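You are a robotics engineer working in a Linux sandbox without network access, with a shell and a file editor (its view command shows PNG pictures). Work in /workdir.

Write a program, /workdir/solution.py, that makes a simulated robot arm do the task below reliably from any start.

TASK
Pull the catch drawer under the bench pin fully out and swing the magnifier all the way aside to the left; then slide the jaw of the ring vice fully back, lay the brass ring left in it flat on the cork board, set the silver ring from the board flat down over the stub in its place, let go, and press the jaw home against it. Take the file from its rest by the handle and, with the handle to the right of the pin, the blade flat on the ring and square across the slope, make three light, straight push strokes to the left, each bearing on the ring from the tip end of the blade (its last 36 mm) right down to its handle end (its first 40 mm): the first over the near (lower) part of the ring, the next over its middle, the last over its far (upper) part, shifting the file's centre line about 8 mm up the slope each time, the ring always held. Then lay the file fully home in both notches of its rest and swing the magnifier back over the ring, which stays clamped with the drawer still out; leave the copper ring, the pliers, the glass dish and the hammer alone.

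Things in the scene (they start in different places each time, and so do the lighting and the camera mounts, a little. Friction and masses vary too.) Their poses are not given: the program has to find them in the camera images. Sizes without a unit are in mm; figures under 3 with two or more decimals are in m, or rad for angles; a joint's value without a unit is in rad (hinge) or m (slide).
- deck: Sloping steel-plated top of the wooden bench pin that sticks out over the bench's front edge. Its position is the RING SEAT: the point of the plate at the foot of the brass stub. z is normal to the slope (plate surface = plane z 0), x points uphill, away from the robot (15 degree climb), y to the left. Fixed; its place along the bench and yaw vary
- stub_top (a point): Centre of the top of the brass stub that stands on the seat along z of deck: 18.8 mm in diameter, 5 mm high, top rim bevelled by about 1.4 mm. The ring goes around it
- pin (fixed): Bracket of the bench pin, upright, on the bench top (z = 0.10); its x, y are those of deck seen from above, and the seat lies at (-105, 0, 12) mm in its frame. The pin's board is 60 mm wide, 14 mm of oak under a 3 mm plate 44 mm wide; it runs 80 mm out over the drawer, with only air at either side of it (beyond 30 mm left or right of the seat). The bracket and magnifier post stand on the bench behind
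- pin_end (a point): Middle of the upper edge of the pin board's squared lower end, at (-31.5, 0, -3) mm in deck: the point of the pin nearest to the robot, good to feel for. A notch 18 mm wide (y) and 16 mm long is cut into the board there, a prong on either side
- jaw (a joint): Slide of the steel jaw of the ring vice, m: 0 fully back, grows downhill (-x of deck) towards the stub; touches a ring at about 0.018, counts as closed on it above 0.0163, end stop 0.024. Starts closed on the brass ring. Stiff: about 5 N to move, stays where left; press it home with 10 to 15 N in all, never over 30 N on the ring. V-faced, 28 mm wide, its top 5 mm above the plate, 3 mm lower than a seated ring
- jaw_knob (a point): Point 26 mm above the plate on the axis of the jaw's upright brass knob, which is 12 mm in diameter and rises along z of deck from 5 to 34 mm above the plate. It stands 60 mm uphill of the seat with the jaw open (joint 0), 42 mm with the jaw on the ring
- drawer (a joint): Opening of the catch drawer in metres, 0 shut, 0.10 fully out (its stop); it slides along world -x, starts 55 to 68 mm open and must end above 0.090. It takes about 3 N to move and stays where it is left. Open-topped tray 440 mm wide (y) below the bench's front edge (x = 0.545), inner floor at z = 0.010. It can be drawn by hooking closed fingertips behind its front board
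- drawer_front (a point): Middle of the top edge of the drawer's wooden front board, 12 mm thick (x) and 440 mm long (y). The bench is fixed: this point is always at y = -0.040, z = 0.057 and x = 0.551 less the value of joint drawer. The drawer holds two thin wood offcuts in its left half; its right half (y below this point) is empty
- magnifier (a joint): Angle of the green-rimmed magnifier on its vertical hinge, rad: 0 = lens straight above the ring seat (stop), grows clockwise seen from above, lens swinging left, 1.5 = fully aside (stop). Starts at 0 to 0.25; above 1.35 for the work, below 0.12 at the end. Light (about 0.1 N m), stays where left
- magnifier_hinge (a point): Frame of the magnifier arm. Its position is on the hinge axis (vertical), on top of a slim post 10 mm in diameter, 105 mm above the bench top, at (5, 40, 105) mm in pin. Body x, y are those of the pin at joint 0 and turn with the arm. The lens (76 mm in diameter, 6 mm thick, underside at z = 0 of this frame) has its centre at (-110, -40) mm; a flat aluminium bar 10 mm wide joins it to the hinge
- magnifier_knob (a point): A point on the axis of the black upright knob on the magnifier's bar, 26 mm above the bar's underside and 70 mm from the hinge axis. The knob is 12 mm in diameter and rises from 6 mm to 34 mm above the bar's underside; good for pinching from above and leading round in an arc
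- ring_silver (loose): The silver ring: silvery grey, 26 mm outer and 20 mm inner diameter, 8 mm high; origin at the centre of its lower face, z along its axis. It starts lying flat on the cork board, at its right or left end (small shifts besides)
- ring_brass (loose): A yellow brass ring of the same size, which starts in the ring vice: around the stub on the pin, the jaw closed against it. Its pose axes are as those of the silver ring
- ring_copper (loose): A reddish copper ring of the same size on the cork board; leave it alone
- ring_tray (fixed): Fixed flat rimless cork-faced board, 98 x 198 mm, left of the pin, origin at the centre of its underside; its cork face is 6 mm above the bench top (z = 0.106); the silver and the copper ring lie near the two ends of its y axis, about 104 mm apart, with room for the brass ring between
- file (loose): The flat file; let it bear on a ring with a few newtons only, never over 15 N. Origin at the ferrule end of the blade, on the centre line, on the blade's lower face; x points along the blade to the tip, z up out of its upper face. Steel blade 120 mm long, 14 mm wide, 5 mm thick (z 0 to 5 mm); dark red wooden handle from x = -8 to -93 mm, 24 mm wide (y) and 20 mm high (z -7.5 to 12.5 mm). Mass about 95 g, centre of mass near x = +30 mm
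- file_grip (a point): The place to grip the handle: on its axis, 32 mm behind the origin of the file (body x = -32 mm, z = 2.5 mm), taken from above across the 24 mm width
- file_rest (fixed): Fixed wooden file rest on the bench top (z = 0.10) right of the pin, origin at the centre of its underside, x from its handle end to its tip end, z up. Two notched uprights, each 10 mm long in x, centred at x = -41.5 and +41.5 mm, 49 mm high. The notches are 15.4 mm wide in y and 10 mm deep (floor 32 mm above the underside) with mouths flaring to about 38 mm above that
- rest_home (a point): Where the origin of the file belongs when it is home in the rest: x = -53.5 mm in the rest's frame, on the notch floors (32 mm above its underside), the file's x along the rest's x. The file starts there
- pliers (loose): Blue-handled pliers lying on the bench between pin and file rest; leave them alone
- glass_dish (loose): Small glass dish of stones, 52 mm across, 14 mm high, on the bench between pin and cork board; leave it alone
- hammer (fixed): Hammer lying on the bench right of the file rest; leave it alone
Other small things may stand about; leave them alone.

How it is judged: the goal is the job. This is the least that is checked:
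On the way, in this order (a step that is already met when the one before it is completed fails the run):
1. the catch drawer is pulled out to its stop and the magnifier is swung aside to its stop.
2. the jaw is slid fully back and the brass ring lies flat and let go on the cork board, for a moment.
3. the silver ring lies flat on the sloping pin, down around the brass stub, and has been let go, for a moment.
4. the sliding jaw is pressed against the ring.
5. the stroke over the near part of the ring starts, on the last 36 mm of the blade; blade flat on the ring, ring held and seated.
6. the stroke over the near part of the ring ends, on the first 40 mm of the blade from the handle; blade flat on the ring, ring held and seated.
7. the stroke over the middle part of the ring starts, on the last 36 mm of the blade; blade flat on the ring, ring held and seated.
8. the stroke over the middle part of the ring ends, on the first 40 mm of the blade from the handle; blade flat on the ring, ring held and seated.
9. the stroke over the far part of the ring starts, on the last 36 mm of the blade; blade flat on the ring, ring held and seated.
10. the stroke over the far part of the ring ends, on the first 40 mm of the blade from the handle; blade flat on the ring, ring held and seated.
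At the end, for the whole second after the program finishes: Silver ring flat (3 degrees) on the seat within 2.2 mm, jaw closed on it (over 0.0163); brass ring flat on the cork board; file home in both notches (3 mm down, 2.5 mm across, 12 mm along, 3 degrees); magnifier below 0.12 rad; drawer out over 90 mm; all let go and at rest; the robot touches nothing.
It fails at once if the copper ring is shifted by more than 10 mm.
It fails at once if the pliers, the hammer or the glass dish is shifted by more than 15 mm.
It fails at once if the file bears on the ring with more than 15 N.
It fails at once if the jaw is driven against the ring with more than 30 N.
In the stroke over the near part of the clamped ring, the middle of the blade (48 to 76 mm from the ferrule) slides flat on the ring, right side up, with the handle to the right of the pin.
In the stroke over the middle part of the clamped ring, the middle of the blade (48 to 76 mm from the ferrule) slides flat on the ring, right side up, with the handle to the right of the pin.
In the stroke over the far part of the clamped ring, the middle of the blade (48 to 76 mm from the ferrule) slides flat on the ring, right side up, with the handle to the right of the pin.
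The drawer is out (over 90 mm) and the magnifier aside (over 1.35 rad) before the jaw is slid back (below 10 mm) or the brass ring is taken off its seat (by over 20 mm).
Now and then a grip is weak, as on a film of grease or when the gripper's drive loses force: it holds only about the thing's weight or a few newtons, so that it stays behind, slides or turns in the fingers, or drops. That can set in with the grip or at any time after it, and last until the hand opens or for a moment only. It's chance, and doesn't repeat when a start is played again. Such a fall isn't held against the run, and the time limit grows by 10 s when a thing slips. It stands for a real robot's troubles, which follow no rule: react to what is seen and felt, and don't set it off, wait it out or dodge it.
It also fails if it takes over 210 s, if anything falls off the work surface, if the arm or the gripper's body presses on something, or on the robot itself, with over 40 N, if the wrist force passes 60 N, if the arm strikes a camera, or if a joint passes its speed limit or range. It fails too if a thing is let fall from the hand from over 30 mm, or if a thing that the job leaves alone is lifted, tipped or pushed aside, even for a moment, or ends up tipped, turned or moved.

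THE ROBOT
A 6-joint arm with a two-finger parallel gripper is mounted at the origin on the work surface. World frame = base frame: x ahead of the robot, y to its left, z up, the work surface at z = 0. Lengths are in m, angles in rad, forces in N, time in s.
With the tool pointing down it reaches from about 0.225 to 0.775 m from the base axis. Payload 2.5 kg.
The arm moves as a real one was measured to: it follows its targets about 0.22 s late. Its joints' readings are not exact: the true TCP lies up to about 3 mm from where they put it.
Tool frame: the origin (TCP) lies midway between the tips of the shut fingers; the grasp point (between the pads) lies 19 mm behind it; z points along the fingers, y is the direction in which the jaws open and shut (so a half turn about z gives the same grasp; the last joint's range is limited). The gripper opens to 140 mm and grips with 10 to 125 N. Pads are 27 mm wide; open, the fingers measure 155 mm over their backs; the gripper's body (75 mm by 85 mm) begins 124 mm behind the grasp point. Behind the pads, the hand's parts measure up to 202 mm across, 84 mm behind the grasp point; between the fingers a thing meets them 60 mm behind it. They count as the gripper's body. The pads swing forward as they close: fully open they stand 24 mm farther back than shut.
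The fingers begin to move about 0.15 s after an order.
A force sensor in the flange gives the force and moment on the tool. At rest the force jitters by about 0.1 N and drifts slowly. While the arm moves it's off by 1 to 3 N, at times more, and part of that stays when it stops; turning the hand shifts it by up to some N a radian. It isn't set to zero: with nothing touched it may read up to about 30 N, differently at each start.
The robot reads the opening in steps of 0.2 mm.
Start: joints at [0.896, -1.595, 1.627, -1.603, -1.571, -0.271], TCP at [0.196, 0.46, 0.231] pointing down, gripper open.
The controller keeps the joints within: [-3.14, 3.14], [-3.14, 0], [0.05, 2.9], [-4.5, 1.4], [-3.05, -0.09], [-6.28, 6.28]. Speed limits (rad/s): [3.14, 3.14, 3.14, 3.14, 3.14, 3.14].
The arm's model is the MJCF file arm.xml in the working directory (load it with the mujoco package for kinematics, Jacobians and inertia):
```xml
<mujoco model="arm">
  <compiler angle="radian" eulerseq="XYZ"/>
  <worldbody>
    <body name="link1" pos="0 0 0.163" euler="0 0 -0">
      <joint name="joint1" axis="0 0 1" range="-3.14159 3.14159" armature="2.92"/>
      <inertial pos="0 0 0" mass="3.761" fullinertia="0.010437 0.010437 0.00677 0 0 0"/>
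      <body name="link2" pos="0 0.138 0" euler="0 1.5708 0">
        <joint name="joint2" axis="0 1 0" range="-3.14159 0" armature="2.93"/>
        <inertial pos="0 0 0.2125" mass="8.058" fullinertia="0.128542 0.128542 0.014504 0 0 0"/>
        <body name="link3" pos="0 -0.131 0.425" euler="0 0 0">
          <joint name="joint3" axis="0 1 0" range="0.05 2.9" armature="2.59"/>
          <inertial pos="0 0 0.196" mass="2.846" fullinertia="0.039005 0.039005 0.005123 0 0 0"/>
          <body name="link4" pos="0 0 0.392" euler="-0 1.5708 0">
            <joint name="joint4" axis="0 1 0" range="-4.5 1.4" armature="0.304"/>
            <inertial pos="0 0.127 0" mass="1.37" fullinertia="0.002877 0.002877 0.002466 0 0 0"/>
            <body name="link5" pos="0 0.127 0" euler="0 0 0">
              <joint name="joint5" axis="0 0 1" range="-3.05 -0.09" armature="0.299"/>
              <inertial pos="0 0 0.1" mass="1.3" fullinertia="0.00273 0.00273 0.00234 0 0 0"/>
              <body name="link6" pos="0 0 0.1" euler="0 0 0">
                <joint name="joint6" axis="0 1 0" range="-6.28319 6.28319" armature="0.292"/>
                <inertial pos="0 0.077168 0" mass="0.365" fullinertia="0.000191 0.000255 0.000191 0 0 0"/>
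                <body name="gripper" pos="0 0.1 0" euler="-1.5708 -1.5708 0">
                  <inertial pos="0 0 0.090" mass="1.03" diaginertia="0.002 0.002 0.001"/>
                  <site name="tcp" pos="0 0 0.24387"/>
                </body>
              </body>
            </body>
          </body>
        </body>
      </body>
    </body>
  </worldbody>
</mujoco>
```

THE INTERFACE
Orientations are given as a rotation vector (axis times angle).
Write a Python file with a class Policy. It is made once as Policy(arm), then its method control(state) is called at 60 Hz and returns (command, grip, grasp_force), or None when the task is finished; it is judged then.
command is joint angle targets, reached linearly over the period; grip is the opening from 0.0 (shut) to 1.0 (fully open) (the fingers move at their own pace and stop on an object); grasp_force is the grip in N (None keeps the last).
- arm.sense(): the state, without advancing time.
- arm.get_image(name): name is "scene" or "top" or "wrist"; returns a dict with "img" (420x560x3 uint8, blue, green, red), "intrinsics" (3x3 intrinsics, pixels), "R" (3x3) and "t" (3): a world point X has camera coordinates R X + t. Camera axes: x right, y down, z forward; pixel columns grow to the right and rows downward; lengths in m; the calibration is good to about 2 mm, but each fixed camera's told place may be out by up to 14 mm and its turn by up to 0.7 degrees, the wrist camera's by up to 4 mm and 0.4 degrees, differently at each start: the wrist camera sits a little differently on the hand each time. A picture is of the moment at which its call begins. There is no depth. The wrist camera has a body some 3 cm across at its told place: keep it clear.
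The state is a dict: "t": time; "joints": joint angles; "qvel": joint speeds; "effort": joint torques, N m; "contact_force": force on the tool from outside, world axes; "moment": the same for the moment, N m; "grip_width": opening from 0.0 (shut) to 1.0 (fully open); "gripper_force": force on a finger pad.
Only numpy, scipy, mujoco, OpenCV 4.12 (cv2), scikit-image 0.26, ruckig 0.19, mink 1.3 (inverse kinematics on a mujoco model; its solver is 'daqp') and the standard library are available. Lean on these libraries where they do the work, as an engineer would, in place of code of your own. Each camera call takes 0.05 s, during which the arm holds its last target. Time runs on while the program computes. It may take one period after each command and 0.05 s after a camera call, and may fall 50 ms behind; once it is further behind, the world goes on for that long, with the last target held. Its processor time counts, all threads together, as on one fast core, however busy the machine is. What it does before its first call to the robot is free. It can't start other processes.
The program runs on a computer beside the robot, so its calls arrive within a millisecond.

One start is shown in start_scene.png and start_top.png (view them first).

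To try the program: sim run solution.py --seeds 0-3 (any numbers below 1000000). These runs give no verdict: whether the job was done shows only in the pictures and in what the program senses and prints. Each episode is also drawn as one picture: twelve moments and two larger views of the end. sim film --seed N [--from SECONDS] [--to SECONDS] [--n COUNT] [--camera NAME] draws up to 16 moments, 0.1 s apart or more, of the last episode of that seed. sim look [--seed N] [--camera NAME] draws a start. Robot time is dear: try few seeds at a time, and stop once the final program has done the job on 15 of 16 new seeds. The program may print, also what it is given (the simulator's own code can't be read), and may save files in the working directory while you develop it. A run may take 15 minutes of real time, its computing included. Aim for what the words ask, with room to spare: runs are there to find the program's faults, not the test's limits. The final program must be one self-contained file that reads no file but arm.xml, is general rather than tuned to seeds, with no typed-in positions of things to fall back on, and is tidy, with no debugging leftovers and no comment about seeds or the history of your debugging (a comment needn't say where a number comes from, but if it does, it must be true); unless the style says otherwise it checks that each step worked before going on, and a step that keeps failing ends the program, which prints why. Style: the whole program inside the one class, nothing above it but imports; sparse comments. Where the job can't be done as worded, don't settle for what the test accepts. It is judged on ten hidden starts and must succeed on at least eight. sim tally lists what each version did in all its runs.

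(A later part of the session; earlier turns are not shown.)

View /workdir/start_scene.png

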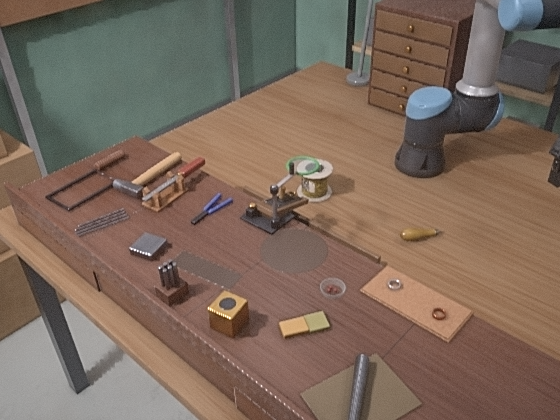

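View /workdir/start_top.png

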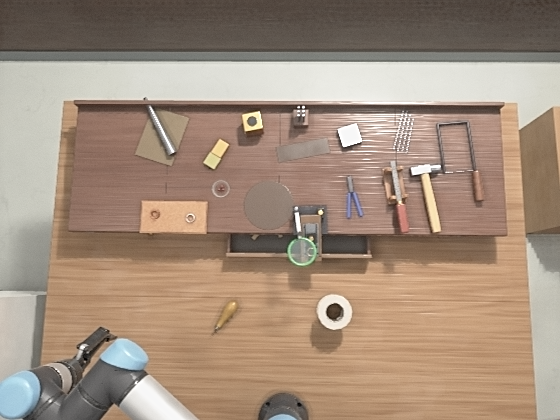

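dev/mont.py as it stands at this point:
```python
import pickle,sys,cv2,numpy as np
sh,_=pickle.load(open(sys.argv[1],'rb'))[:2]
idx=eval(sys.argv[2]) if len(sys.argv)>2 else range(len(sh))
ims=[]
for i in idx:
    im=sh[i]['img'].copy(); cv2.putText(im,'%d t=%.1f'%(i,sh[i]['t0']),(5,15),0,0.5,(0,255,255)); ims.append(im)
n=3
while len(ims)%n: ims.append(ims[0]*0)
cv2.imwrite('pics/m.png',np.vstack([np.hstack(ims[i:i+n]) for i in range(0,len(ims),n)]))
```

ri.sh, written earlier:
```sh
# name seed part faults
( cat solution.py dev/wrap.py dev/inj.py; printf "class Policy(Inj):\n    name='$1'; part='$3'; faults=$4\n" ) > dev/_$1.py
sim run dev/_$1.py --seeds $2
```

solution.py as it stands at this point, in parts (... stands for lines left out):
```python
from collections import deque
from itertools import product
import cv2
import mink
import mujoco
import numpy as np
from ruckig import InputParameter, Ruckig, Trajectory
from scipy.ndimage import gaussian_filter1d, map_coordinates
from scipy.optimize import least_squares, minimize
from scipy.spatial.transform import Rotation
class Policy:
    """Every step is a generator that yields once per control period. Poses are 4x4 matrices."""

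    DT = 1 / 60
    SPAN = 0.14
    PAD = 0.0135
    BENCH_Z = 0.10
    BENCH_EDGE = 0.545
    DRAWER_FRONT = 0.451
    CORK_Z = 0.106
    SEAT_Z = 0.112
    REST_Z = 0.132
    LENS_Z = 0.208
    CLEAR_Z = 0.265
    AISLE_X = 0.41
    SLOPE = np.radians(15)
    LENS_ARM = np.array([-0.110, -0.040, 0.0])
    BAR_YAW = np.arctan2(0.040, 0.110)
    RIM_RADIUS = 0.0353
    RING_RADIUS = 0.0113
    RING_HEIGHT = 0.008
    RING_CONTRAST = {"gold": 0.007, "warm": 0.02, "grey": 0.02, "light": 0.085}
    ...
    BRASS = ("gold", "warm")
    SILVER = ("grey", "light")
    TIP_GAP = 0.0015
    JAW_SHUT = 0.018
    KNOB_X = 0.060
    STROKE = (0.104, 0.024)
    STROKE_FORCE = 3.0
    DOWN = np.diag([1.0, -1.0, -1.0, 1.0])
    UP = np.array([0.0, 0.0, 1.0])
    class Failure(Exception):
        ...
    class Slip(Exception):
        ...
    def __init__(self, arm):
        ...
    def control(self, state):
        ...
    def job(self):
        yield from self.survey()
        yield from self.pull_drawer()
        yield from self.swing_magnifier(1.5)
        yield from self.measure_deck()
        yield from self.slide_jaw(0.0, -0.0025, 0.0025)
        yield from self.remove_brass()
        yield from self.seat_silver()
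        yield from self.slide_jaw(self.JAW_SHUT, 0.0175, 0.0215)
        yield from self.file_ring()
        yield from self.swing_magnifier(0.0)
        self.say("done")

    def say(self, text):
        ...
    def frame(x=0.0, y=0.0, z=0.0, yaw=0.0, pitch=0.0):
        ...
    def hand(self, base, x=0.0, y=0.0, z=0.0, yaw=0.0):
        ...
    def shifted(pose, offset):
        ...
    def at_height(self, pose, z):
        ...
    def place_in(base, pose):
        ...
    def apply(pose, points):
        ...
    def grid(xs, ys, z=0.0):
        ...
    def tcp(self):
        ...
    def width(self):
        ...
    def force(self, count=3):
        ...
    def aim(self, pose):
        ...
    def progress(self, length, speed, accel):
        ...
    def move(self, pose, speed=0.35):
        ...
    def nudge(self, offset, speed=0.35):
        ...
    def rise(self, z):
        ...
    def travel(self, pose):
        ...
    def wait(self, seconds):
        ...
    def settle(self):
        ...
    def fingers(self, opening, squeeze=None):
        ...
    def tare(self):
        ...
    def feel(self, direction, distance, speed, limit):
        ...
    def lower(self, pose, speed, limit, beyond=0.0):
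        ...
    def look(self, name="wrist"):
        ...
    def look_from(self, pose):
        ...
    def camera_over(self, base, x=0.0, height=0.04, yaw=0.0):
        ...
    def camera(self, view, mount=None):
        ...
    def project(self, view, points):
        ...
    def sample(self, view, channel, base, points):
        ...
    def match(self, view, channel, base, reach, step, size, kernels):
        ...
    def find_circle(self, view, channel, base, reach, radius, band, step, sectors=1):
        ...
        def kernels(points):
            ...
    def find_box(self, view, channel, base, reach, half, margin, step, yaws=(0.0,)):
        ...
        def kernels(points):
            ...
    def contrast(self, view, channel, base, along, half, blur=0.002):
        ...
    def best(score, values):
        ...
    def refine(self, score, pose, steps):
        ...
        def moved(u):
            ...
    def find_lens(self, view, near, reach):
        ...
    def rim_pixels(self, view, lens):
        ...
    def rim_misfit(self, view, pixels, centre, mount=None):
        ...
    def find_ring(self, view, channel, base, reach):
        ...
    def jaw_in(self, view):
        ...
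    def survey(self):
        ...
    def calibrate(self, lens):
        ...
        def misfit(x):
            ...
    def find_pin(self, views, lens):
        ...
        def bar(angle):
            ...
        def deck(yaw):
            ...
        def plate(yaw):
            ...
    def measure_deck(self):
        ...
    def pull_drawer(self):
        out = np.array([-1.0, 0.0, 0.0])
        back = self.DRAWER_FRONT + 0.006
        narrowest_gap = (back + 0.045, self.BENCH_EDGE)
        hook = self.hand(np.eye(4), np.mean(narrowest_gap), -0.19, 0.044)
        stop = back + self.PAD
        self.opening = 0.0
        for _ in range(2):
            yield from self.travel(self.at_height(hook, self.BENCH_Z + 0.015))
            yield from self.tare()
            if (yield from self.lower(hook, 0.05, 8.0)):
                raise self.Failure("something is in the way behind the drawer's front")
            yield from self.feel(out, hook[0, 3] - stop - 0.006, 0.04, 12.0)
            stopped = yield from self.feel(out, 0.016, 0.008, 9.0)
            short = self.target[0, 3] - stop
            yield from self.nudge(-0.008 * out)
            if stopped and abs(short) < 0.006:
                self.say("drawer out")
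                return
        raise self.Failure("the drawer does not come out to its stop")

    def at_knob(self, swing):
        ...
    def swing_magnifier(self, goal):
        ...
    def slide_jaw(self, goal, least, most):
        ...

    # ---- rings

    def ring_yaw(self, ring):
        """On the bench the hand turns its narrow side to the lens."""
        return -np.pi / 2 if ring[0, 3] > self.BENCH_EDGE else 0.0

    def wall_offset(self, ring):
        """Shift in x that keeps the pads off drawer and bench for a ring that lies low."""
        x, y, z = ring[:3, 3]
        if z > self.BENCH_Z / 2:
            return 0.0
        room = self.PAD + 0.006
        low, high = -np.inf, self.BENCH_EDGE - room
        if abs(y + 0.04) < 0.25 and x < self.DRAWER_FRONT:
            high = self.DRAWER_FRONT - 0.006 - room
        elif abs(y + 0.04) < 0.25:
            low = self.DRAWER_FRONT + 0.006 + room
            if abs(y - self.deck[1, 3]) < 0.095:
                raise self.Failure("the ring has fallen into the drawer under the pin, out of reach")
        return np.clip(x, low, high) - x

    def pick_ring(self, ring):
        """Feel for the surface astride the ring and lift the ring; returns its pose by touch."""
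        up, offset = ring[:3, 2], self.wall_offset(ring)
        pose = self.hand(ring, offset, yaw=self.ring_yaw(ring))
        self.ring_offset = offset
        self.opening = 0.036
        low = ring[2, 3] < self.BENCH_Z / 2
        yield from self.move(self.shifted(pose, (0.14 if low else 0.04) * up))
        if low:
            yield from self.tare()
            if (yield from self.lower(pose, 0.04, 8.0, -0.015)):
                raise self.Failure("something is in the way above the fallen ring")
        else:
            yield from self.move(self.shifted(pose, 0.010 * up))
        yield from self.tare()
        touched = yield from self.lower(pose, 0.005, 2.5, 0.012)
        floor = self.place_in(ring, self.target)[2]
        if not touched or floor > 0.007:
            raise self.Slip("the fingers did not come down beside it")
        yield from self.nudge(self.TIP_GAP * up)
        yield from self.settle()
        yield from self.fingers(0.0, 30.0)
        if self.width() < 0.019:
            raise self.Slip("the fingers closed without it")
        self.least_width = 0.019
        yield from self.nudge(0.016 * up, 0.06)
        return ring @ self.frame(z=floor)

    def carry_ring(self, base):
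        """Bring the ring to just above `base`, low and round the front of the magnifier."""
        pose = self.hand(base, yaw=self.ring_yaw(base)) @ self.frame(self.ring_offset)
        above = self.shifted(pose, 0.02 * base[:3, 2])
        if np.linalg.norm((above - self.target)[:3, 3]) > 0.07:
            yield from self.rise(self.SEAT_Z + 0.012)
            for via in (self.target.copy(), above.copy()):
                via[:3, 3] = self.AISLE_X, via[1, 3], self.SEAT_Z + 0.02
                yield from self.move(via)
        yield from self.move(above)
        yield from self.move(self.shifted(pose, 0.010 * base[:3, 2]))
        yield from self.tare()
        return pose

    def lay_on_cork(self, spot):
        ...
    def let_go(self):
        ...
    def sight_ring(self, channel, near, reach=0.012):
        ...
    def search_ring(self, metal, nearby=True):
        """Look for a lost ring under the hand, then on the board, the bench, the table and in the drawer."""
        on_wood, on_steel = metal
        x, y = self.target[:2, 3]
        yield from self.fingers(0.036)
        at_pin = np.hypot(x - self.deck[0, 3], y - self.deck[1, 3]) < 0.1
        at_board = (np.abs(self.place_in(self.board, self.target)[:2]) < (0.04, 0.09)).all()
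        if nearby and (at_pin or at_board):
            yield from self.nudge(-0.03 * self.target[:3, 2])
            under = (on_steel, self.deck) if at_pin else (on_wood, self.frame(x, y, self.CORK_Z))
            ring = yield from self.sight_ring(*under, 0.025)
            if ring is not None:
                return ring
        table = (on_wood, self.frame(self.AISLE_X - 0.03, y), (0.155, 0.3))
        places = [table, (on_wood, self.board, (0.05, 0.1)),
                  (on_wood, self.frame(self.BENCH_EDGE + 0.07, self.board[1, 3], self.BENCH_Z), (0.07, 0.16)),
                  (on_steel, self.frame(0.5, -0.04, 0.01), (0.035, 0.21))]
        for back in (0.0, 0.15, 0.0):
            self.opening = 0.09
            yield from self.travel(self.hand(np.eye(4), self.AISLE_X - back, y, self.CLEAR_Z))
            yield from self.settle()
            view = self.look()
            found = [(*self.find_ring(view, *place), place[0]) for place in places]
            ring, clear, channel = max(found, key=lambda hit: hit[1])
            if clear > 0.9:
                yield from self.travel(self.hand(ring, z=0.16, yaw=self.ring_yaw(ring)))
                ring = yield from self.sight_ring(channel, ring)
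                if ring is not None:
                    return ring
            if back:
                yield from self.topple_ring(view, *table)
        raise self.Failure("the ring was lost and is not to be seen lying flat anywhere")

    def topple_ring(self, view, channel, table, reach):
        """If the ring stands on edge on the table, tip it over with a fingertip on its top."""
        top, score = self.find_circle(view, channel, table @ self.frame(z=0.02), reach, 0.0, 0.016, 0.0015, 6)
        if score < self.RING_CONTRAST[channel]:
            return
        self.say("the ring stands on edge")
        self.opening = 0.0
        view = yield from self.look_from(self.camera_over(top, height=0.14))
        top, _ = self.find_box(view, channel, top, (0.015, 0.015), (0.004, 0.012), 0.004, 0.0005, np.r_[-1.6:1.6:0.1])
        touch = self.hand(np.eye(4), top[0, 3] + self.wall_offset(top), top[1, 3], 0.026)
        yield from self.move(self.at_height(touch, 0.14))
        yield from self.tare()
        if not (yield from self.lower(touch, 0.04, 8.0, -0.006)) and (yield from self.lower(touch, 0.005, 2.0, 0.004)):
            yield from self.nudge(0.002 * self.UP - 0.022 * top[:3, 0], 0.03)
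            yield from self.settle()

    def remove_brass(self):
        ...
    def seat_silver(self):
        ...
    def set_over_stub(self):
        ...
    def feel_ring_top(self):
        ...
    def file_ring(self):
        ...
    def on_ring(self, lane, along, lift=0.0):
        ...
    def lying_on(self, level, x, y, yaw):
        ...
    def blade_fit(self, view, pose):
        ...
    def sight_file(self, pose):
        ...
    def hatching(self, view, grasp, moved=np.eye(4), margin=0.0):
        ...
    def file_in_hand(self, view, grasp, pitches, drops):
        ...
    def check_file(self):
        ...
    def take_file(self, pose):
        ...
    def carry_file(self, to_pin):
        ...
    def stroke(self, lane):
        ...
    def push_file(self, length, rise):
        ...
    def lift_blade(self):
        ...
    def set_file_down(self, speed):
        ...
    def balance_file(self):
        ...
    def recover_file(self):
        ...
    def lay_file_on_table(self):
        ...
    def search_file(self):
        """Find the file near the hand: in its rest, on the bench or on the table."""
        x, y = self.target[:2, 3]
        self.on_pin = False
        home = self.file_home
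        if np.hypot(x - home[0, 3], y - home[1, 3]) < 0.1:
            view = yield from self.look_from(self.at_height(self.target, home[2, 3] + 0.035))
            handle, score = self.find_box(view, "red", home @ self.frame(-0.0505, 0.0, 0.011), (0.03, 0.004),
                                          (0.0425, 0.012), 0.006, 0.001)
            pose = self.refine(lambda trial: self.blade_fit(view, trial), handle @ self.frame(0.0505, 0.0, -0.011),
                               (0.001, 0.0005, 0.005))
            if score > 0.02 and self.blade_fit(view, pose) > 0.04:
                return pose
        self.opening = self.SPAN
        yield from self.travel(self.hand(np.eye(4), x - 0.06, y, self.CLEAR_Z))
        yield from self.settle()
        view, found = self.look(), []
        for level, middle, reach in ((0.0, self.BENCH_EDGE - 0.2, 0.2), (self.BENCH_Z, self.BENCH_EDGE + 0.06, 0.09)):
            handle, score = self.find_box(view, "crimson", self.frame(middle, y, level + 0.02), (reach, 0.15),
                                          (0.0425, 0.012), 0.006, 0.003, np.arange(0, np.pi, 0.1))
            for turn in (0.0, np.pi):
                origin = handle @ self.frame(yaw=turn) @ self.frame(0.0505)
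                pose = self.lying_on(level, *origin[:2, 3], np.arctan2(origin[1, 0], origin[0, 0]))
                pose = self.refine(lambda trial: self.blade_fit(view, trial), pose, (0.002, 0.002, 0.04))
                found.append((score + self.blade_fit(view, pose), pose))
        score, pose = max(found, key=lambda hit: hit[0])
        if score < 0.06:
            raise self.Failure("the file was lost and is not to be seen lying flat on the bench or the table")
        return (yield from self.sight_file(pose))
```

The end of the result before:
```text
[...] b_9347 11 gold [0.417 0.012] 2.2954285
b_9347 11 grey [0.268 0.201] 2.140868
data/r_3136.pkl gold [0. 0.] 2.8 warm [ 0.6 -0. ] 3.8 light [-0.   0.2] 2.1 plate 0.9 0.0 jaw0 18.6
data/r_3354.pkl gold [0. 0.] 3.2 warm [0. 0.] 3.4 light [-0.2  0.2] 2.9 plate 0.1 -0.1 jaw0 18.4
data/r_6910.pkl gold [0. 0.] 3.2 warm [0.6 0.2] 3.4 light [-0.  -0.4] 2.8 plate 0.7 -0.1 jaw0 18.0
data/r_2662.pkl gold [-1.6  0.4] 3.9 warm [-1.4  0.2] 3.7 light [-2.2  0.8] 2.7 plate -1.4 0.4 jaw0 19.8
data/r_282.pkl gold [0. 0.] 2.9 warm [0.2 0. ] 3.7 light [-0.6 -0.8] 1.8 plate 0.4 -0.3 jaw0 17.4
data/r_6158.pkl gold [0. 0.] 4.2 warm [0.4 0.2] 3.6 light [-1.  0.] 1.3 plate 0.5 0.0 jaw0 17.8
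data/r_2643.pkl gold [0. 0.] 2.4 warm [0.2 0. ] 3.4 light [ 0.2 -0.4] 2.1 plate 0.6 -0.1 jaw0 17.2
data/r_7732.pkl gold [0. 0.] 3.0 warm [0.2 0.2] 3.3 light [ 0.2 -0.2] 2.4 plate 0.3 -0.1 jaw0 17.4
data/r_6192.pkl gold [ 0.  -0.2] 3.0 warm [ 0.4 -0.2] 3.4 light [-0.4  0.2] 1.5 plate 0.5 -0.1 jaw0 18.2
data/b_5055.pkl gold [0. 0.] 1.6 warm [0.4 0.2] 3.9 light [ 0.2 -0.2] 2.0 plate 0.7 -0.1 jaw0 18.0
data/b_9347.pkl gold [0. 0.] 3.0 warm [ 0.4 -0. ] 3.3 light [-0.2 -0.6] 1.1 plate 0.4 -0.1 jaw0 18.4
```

```bash
cd /workdir; cat > dev/e.py <<'E'
s=open('solution.py').read()
def rep(a,b):
    global s
    assert s.count(a)==1,(s.count(a),a)
    s=s.replace(a,b)
rep('''        table = (on_wood, self.frame(self.AISLE_X - 0.03, y), (0.155, 0.3))
        places = [table, (on_wood, self.board, (0.05, 0.1)),
''','''        places = [(on_wood, self.frame(self.AISLE_X - 0.03, y), (0.155, 0.3)),
                  (on_wood, self.board, (0.05, 0.1)),
''')
rep("self.topple_ring(view, *table)","self.topple_ring(view, on_wood, y)")
rep("def topple_ring(self, view, channel, table, reach):","def topple_ring(self, view, channel, y):")
rep('''on edge on the table, tip it over with a fingertip on its top."""
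        top, score = self.find_circle(view, channel, table @ self.frame(z=0.02), reach, 0.0, 0.016, 0.0015, 6)
        if score < self.RING''','''on edge on the table below its way, tip it over with a fingertip on its top."""
        below = self.frame(self.AISLE_X + 0.04, y, 0.02)
        top, score = self.find_circle(view, channel, below, (0.08, 0.2), 0.0, 0.016, 0.0015, 6)
        if score < 1.5 * self.RING''')
rep("slide_jaw(0.0, -0.0025, 0.0025)","slide_jaw(0.0, -0.003, 0.003)")
open('solution.py','w').write(s)
E
python dev/e.py; sh dev/ri.sh b 12 ring "[('carry_ring',1,0.0,0.2,0.028),('set_over_stub',1,1.2,0.2,0.028)]"; sh dev/ri.sh a 17 file "[('carry_file',1,1.7,0.25,0.0245),('stroke',2,0.5,0.15,0.0245),('set_file_down',1,0.2,0.2,0.0245)]"
```

```text
seed 12: ran (68.43 s, 0.05 s of it while the program computed)
  peaks (forces smoothed over 0.04 s; joint_speed as a share of its limit): {'wrist_N': 18.88, 'joint_speed': 0.63}
  printed:
    [  13.1 s] seat at [0.494 0.013], yaw -0.07, magnifier at 0.04   | box-tan:0.140 box-crimson:0.039 box-tan:0.115 grey:3.7
    [  20.2 s] drawer out   | hit[ 469.1 -190.    44. ]
    [  29.6 s] magnifier at 1.50   | hit[582.4 111.8 220. ]
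    [  39.5 s] jaw at 0.6 mm   | warm:3.8 hit[59.4 -0.  16. ]
    [  45.1 s] brass ring: the fingers have lost it   | hit[-0.  -0.  -0.2] INJ('carry_ring', 1, 0.0, 0.2, 0.028)@44.7 WEAK@44.9
    [  60.6 s] brass ring: the fingers closed without it   | warm:0.2 gold:1.0 gold:0.3 gold:0.3 warm:0.2 gold:1.7 hit[-94.6  -6.5 -90.6]
    [  67.1 s] giving up: the ring has fallen into the drawer under the pin, out of reach   | warm:0.4 gold:1.1 gold:0.3 gold:0.2 warm:0.2 gold:1.4
    tag 5055
seed 12 drawn, picture: /workdir/pics/film_22_12.png
1 run
seed 17: ran (73.43 s, 0.28 s of it while the program computed)
  peaks (forces smoothed over 0.04 s; joint_speed as a share of its limit): {'wrist_N': 14.97, 'joint_speed': 0.64}
  printed:
    [  13.1 s] seat at [ 0.497 -0.07 ], yaw -0.02, magnifier at 0.16   | box-tan:0.057 box-crimson:0.050 box-tan:0.078 grey:3.5
    [  20.1 s] drawer out   | hit[ -41.5 -120.9  -59.3]
    [  29.2 s] magnifier at 1.51   | hit[581.4  33.  220. ]
    [  39.4 s] file: the grip has gone weak   | warm:3.7 box-red:0.064 box-red:0.067 inhand [0. 0. 0.] 0.0deg INJ('carry_file', 1, 1.7, 0.25, 0.0245)@40.6 WEAK@39.3
    [  56.6 s] stroke at -8 mm: 2.7 to 3.5 N   | inhand [-0.5  0.  -5. ] 2.9deg INJ('set_file_down', 1, 0.2, 0.2, 0.0245)@40.0 hit[ 604.  -330.1  138.7] box-red:0.064 inhand [0. 0. 0.] 0.0deg hit[  -8.  -136.     1.9]
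    [  58.1 s] file: the fingers have lost it   | INJ('stroke', 2, 0.5, 0.15, 0.0245)@57.7 WEAK@57.9
    [  68.9 s] file: the fingers did not close across its handle   | box-crimson:0.053 box-crimson:0.043 box-red:0.044 box-red:0.027
    [  72.0 s] giving up: the file was lost and is not to be seen lying flat on the bench or the table   | box-crimson:0.037 box-crimson:0.027
    tag 15589
seed 17 drawn, picture: /workdir/pics/film_23_17.png
1 run
```

```bash
cd /workdir; python dev/mont.py data/b_5055.pkl 'range(11,17)'; cp pics/m.png pics/m0.png; python -c "
import pickle;S=pickle.load(open('data/a_15589.pkl','rb'))[0];print(len(S))"; python dev/mont.py data/a_15589.pkl 'range(-6,0)'
```

View /workdir/pics/m0.png

View /workdir/pics/m.png

```text
26
```

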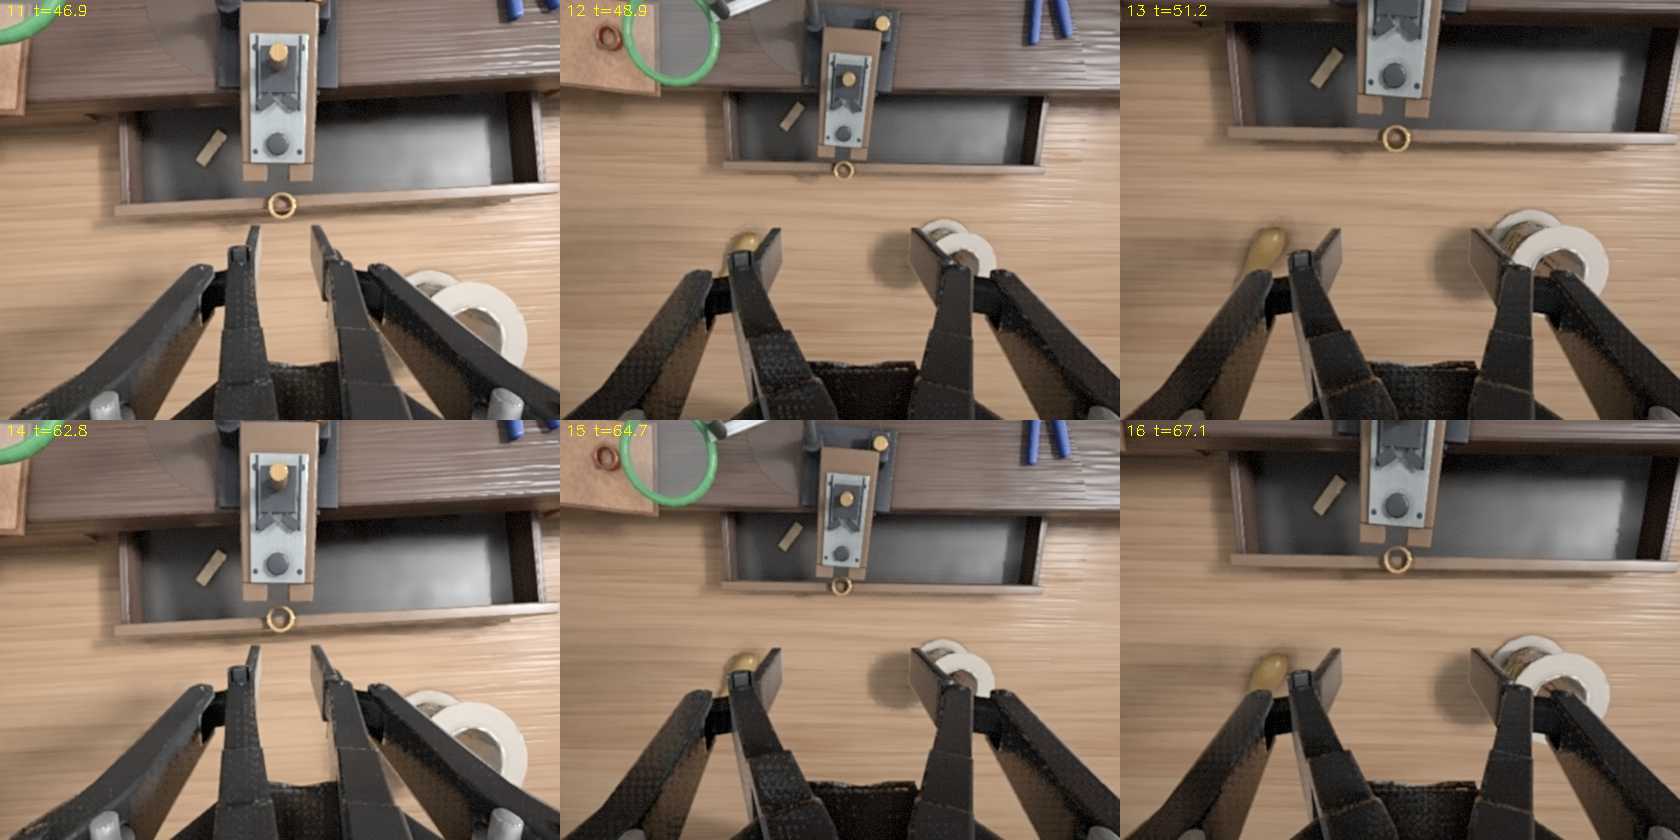

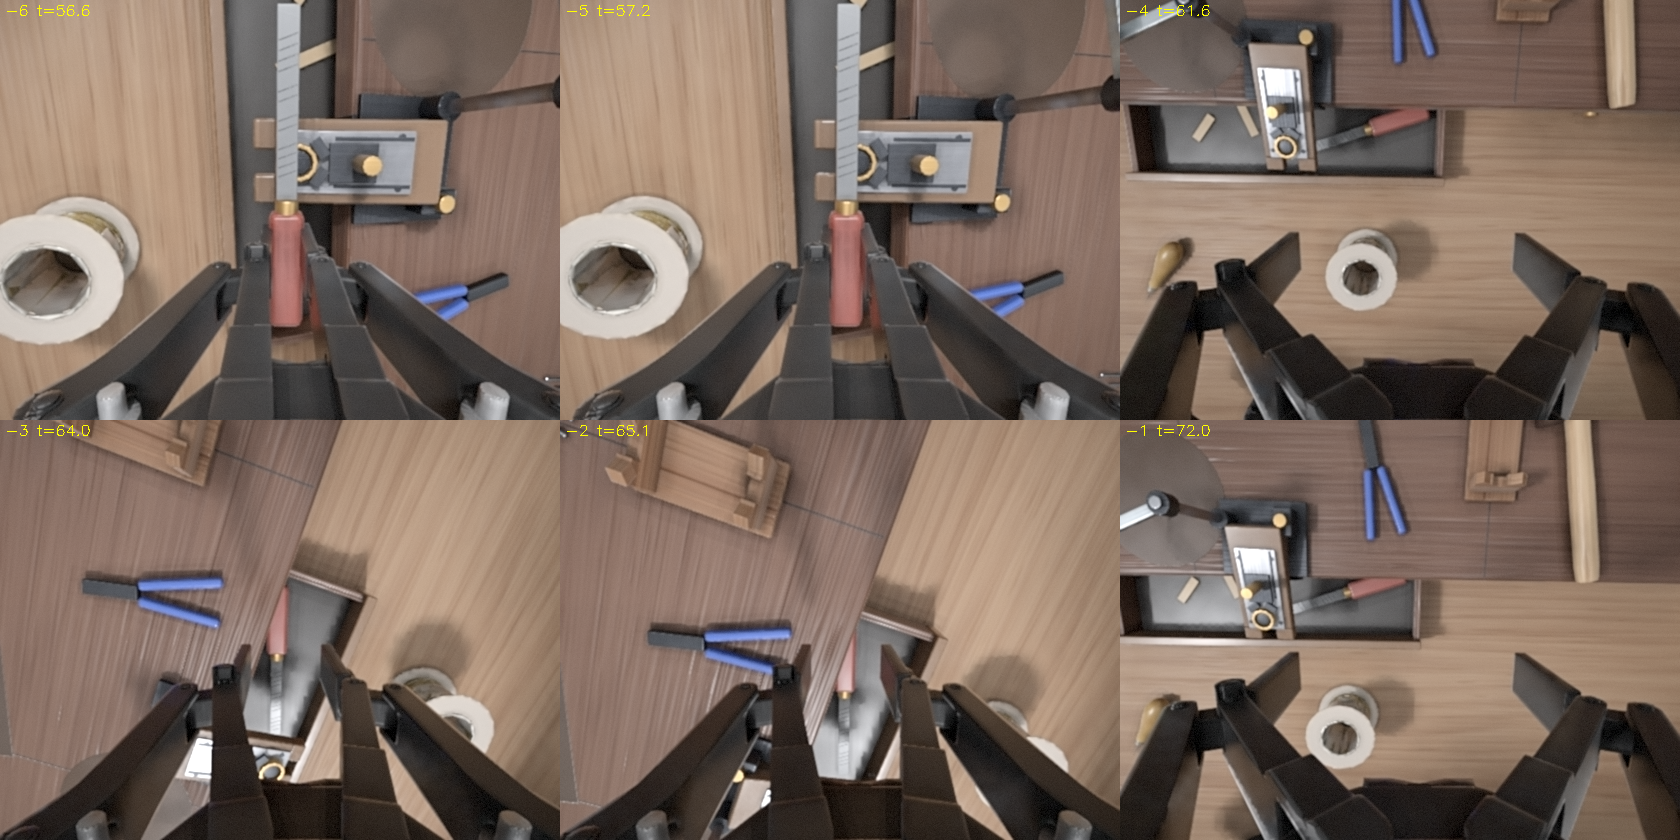

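```bash
cd /workdir; cat > dev/e.py <<'E'
s=open('solution.py').read()
def rep(a,b):
    global s
    assert s.count(a)==1,(s.count(a),a)
    s=s.replace(a,b)
def sec(a,b,new):
    global s
    i=s.index(a); j=s.index(b,i); s=s[:i]+new+s[j:]
rep("    DRAWER_FRONT = 0.451\n","    DRAWER_FRONT = 0.451\n    DRAWER_Y = -0.04\n    DRAWER_TOP = 0.057\n")
rep('''                  (on_steel, self.frame(0.5, -0.04, 0.01), (0.035, 0.21))]''','''                  (on_wood, self.frame(self.DRAWER_FRONT, self.DRAWER_Y, self.DRAWER_TOP), (0.007, 0.21)),
                  (on_steel, self.frame(self.DRAWER_FRONT + 0.05, self.DRAWER_Y, 0.01), (0.035, 0.21))]''')
sec("    def wall_offset","    def pick_ring",'''    def in_drawer(self, pose):
        x, y, z = pose[:3, 3]
        return x > self.DRAWER_FRONT and abs(y - self.DRAWER_Y) < 0.22 and z < self.DRAWER_TOP - 0.01

    def wall_offset(self, ring):
        """Shift in x that keeps the pads off drawer, pin and bench for a ring that has fallen."""
        x, y, z = ring[:3, 3]
        if z > self.BENCH_Z - 0.02:
            return 0.0
        if z > self.DRAWER_TOP - 0.01:
            return -0.008
        room = self.PAD + 0.006
        low, high = -np.inf, self.BENCH_EDGE - room
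        if self.in_drawer(ring):
            low = self.DRAWER_FRONT + 0.006 + room
            if abs(y - self.deck[1, 3]) < 0.095:
                raise self.Failure("the ring has fallen into the drawer under the pin, out of reach")
        elif abs(y - self.DRAWER_Y) < 0.25 and x < self.DRAWER_FRONT:
            high = self.DRAWER_FRONT - 0.006 - room
        return np.clip(x, low, high) - x

''')
rep('''        low = ring[2, 3] < self.BENCH_Z / 2
        yield from self.move(self.shifted(pose, (0.14 if low else 0.04) * up))
        if low:
''','''        if ring[2, 3] < self.BENCH_Z - 0.02:
            yield from self.move(self.at_height(pose, 0.14))
''')
rep('''        else:
            yield from self.move(self.shifted(pose, 0.010 * up))''','''        else:
            yield from self.move(self.shifted(pose, 0.04 * up))
            yield from self.move(self.shifted(pose, 0.010 * up))''')
rep('''        up, offset = ring[:3, 2], self.wall_offset(ring)
        pose = self.hand(ring, offset, yaw=self.ring_yaw(ring))
        self.ring_offset = offset
''','''        up, self.ring_offset = ring[:3, 2], self.wall_offset(ring)
        pose = self.hand(ring, self.ring_offset, yaw=self.ring_yaw(ring))
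''')
rep("np.mean(narrowest_gap), -0.19, 0.044)","np.mean(narrowest_gap), self.DRAWER_Y - 0.15, self.DRAWER_TOP - 0.013)")
rep("(self.BENCH_Z, self.BENCH_EDGE + 0.06, 0.09))","(self.BENCH_Z, self.BENCH_EDGE + 0.09, 0.08))")
rep('''        return (yield from self.sight_file(pose))
''','''        if self.in_drawer(pose):
            raise self.Failure("the file has fallen into the drawer, where the hand does not fit round it")
        return (yield from self.sight_file(pose))
''')
rep('''        if np.linalg.norm((above - self.target)[:3, 3]) > 0.07:
''','''        if np.linalg.norm((above - self.target)[:3, 3]) > 0.04:
''')
open('solution.py','w').write(s)
E
python dev/e.py; sh dev/ri.sh b 12 ring "[('carry_ring',1,0.0,0.2,0.028),('set_over_stub',1,1.2,0.2,0.028),('set_over_stub',2,3.2,0.2,0.028)]"; sh dev/ri.sh a 18 file "[('carry_file',1,1.7,0.45,0.0239),('stroke',2,0.5,0.3,0.0239)]"
```

```text
seed 12: ran (136.12 s, 0.07 s of it while the program computed)
  peaks (forces smoothed over 0.04 s; joint_speed as a share of its limit): {'wrist_N': 18.87, 'joint_speed': 0.63}
  printed:
    [  13.1 s] seat at [0.494 0.013], yaw -0.07, magnifier at 0.04   | box-tan:0.140 box-crimson:0.039 box-tan:0.115 grey:3.7
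    [  20.2 s] drawer out   | hit[ 469.1 -190.    44. ]
    [  29.6 s] magnifier at 1.50   | hit[582.4 111.8 220. ]
    [  39.6 s] jaw at 0.8 mm   | warm:3.8 hit[59.4 -0.  16. ]
    [  45.1 s] brass ring: the fingers have lost it   | hit[ 0.   0.  -0.2] INJ('carry_ring', 1, 0.0, 0.2, 0.028)@44.7 WEAK@44.9
    [  67.3 s] brass ring on the cork   | warm:0.2 gold:1.1 gold:0.3 gold:0.3 gold:1.6 warm:0.2 gold:2.0 hit[-66.9  -5.1 -39. ] hit[593.7 329.  108. ] gold:4.1
    [  75.1 s] silver ring: the fingers have lost it   | grey:4.2 hit[596.7 370.9 106.3] INJ('set_over_stub', 1, 1.2, 0.2, 0.028)@74.7 WEAK@74.9
    [  93.7 s] silver ring: the fingers have lost it   | grey:2.8 grey:0.8 grey:0.8 grey:0.3 light:0.2 grey:3.7 hit[462.  313.4   0. ] INJ('set_over_stub', 2, 3.2, 0.2, 0.028)@93.2 WEAK@93.4
    [ 109.8 s] silver ring: the fingers have lost it   | light:0.4 grey:2.3 grey:0.3 grey:0.3 grey:0.2 light:0.3 grey:3.3 hit[396.6  41.6  -0.2] WEAK@109.5
    [ 134.8 s] silver ring on the seat   | grey:2.2 grey:0.3 grey:0.4 grey:0.2 light:0.2 grey:3.4 hit[396.2  40.6  -0.3] hit[-0.  -0.   1.6] light:2.8 hit[0.  0.  8.7]
    tag 5055
seed 12 drawn, picture: /workdir/pics/film_24_12.png
1 run
seed 18: ran (112.77 s, 0.23 s of it while the program computed)
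  peaks (forces smoothed over 0.04 s; joint_speed as a share of its limit): {'wrist_N': 15.25, 'joint_speed': 0.64}
  printed:
    [  13.2 s] seat at [ 0.495 -0.009], yaw -0.08, magnifier at 0.05   | box-tan:0.087 box-crimson:0.035 box-tan:0.089 grey:3.3
    [  20.2 s] drawer out   | hit[ 469.1 -190.    44. ]
    [  29.6 s] magnifier at 1.51   | hit[585.2  89.3 220. ]
    [  41.5 s] file: the grip has gone weak   | warm:4.0 box-red:0.081 box-red:0.082 inhand [0. 0. 0.] 0.0deg INJ('carry_file', 1, 1.7, 0.45, 0.0239)@41.3 WEAK@41.5
    [  74.4 s] stroke at -8 mm: 2.4 to 3.7 N   | hit[ 229.6 -327.     5.6] box-crimson:0.068 box-crimson:0.000 box-red:0.079 box-red:0.079 inhand [-0.5  0.  -0. ] -0.3deg hit[  -8.  -135.5    3.4]
    [  76.4 s] file: it has moved in the fingers   | INJ('stroke', 2, 0.5, 0.3, 0.0239)@75.5 WEAK@75.7
    [  84.5 s] file: it has moved in the fingers   | inhand [0. 0. 0.] 2.9deg inhand [0. 0. 0.] 0.0deg WEAK@84.0
    [  96.5 s] stroke at +0 mm: 2.4 to 4.4 N   | inhand [ 0.  0. -5.] 1.1deg inhand [0.5 0.  0. ] 0.0deg hit[   0.  -136.5    2.3]
    [ 104.0 s] stroke at +8 mm: 2.1 to 4.1 N   | hit[   8.  -136.5    2.5]
    [ 111.4 s] file home   | hit[ 614.8 -308.3  134.1] box-red:0.079
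    tag 6660
seed 18 drawn, picture: /workdir/pics/film_25_18.png
1 run
```

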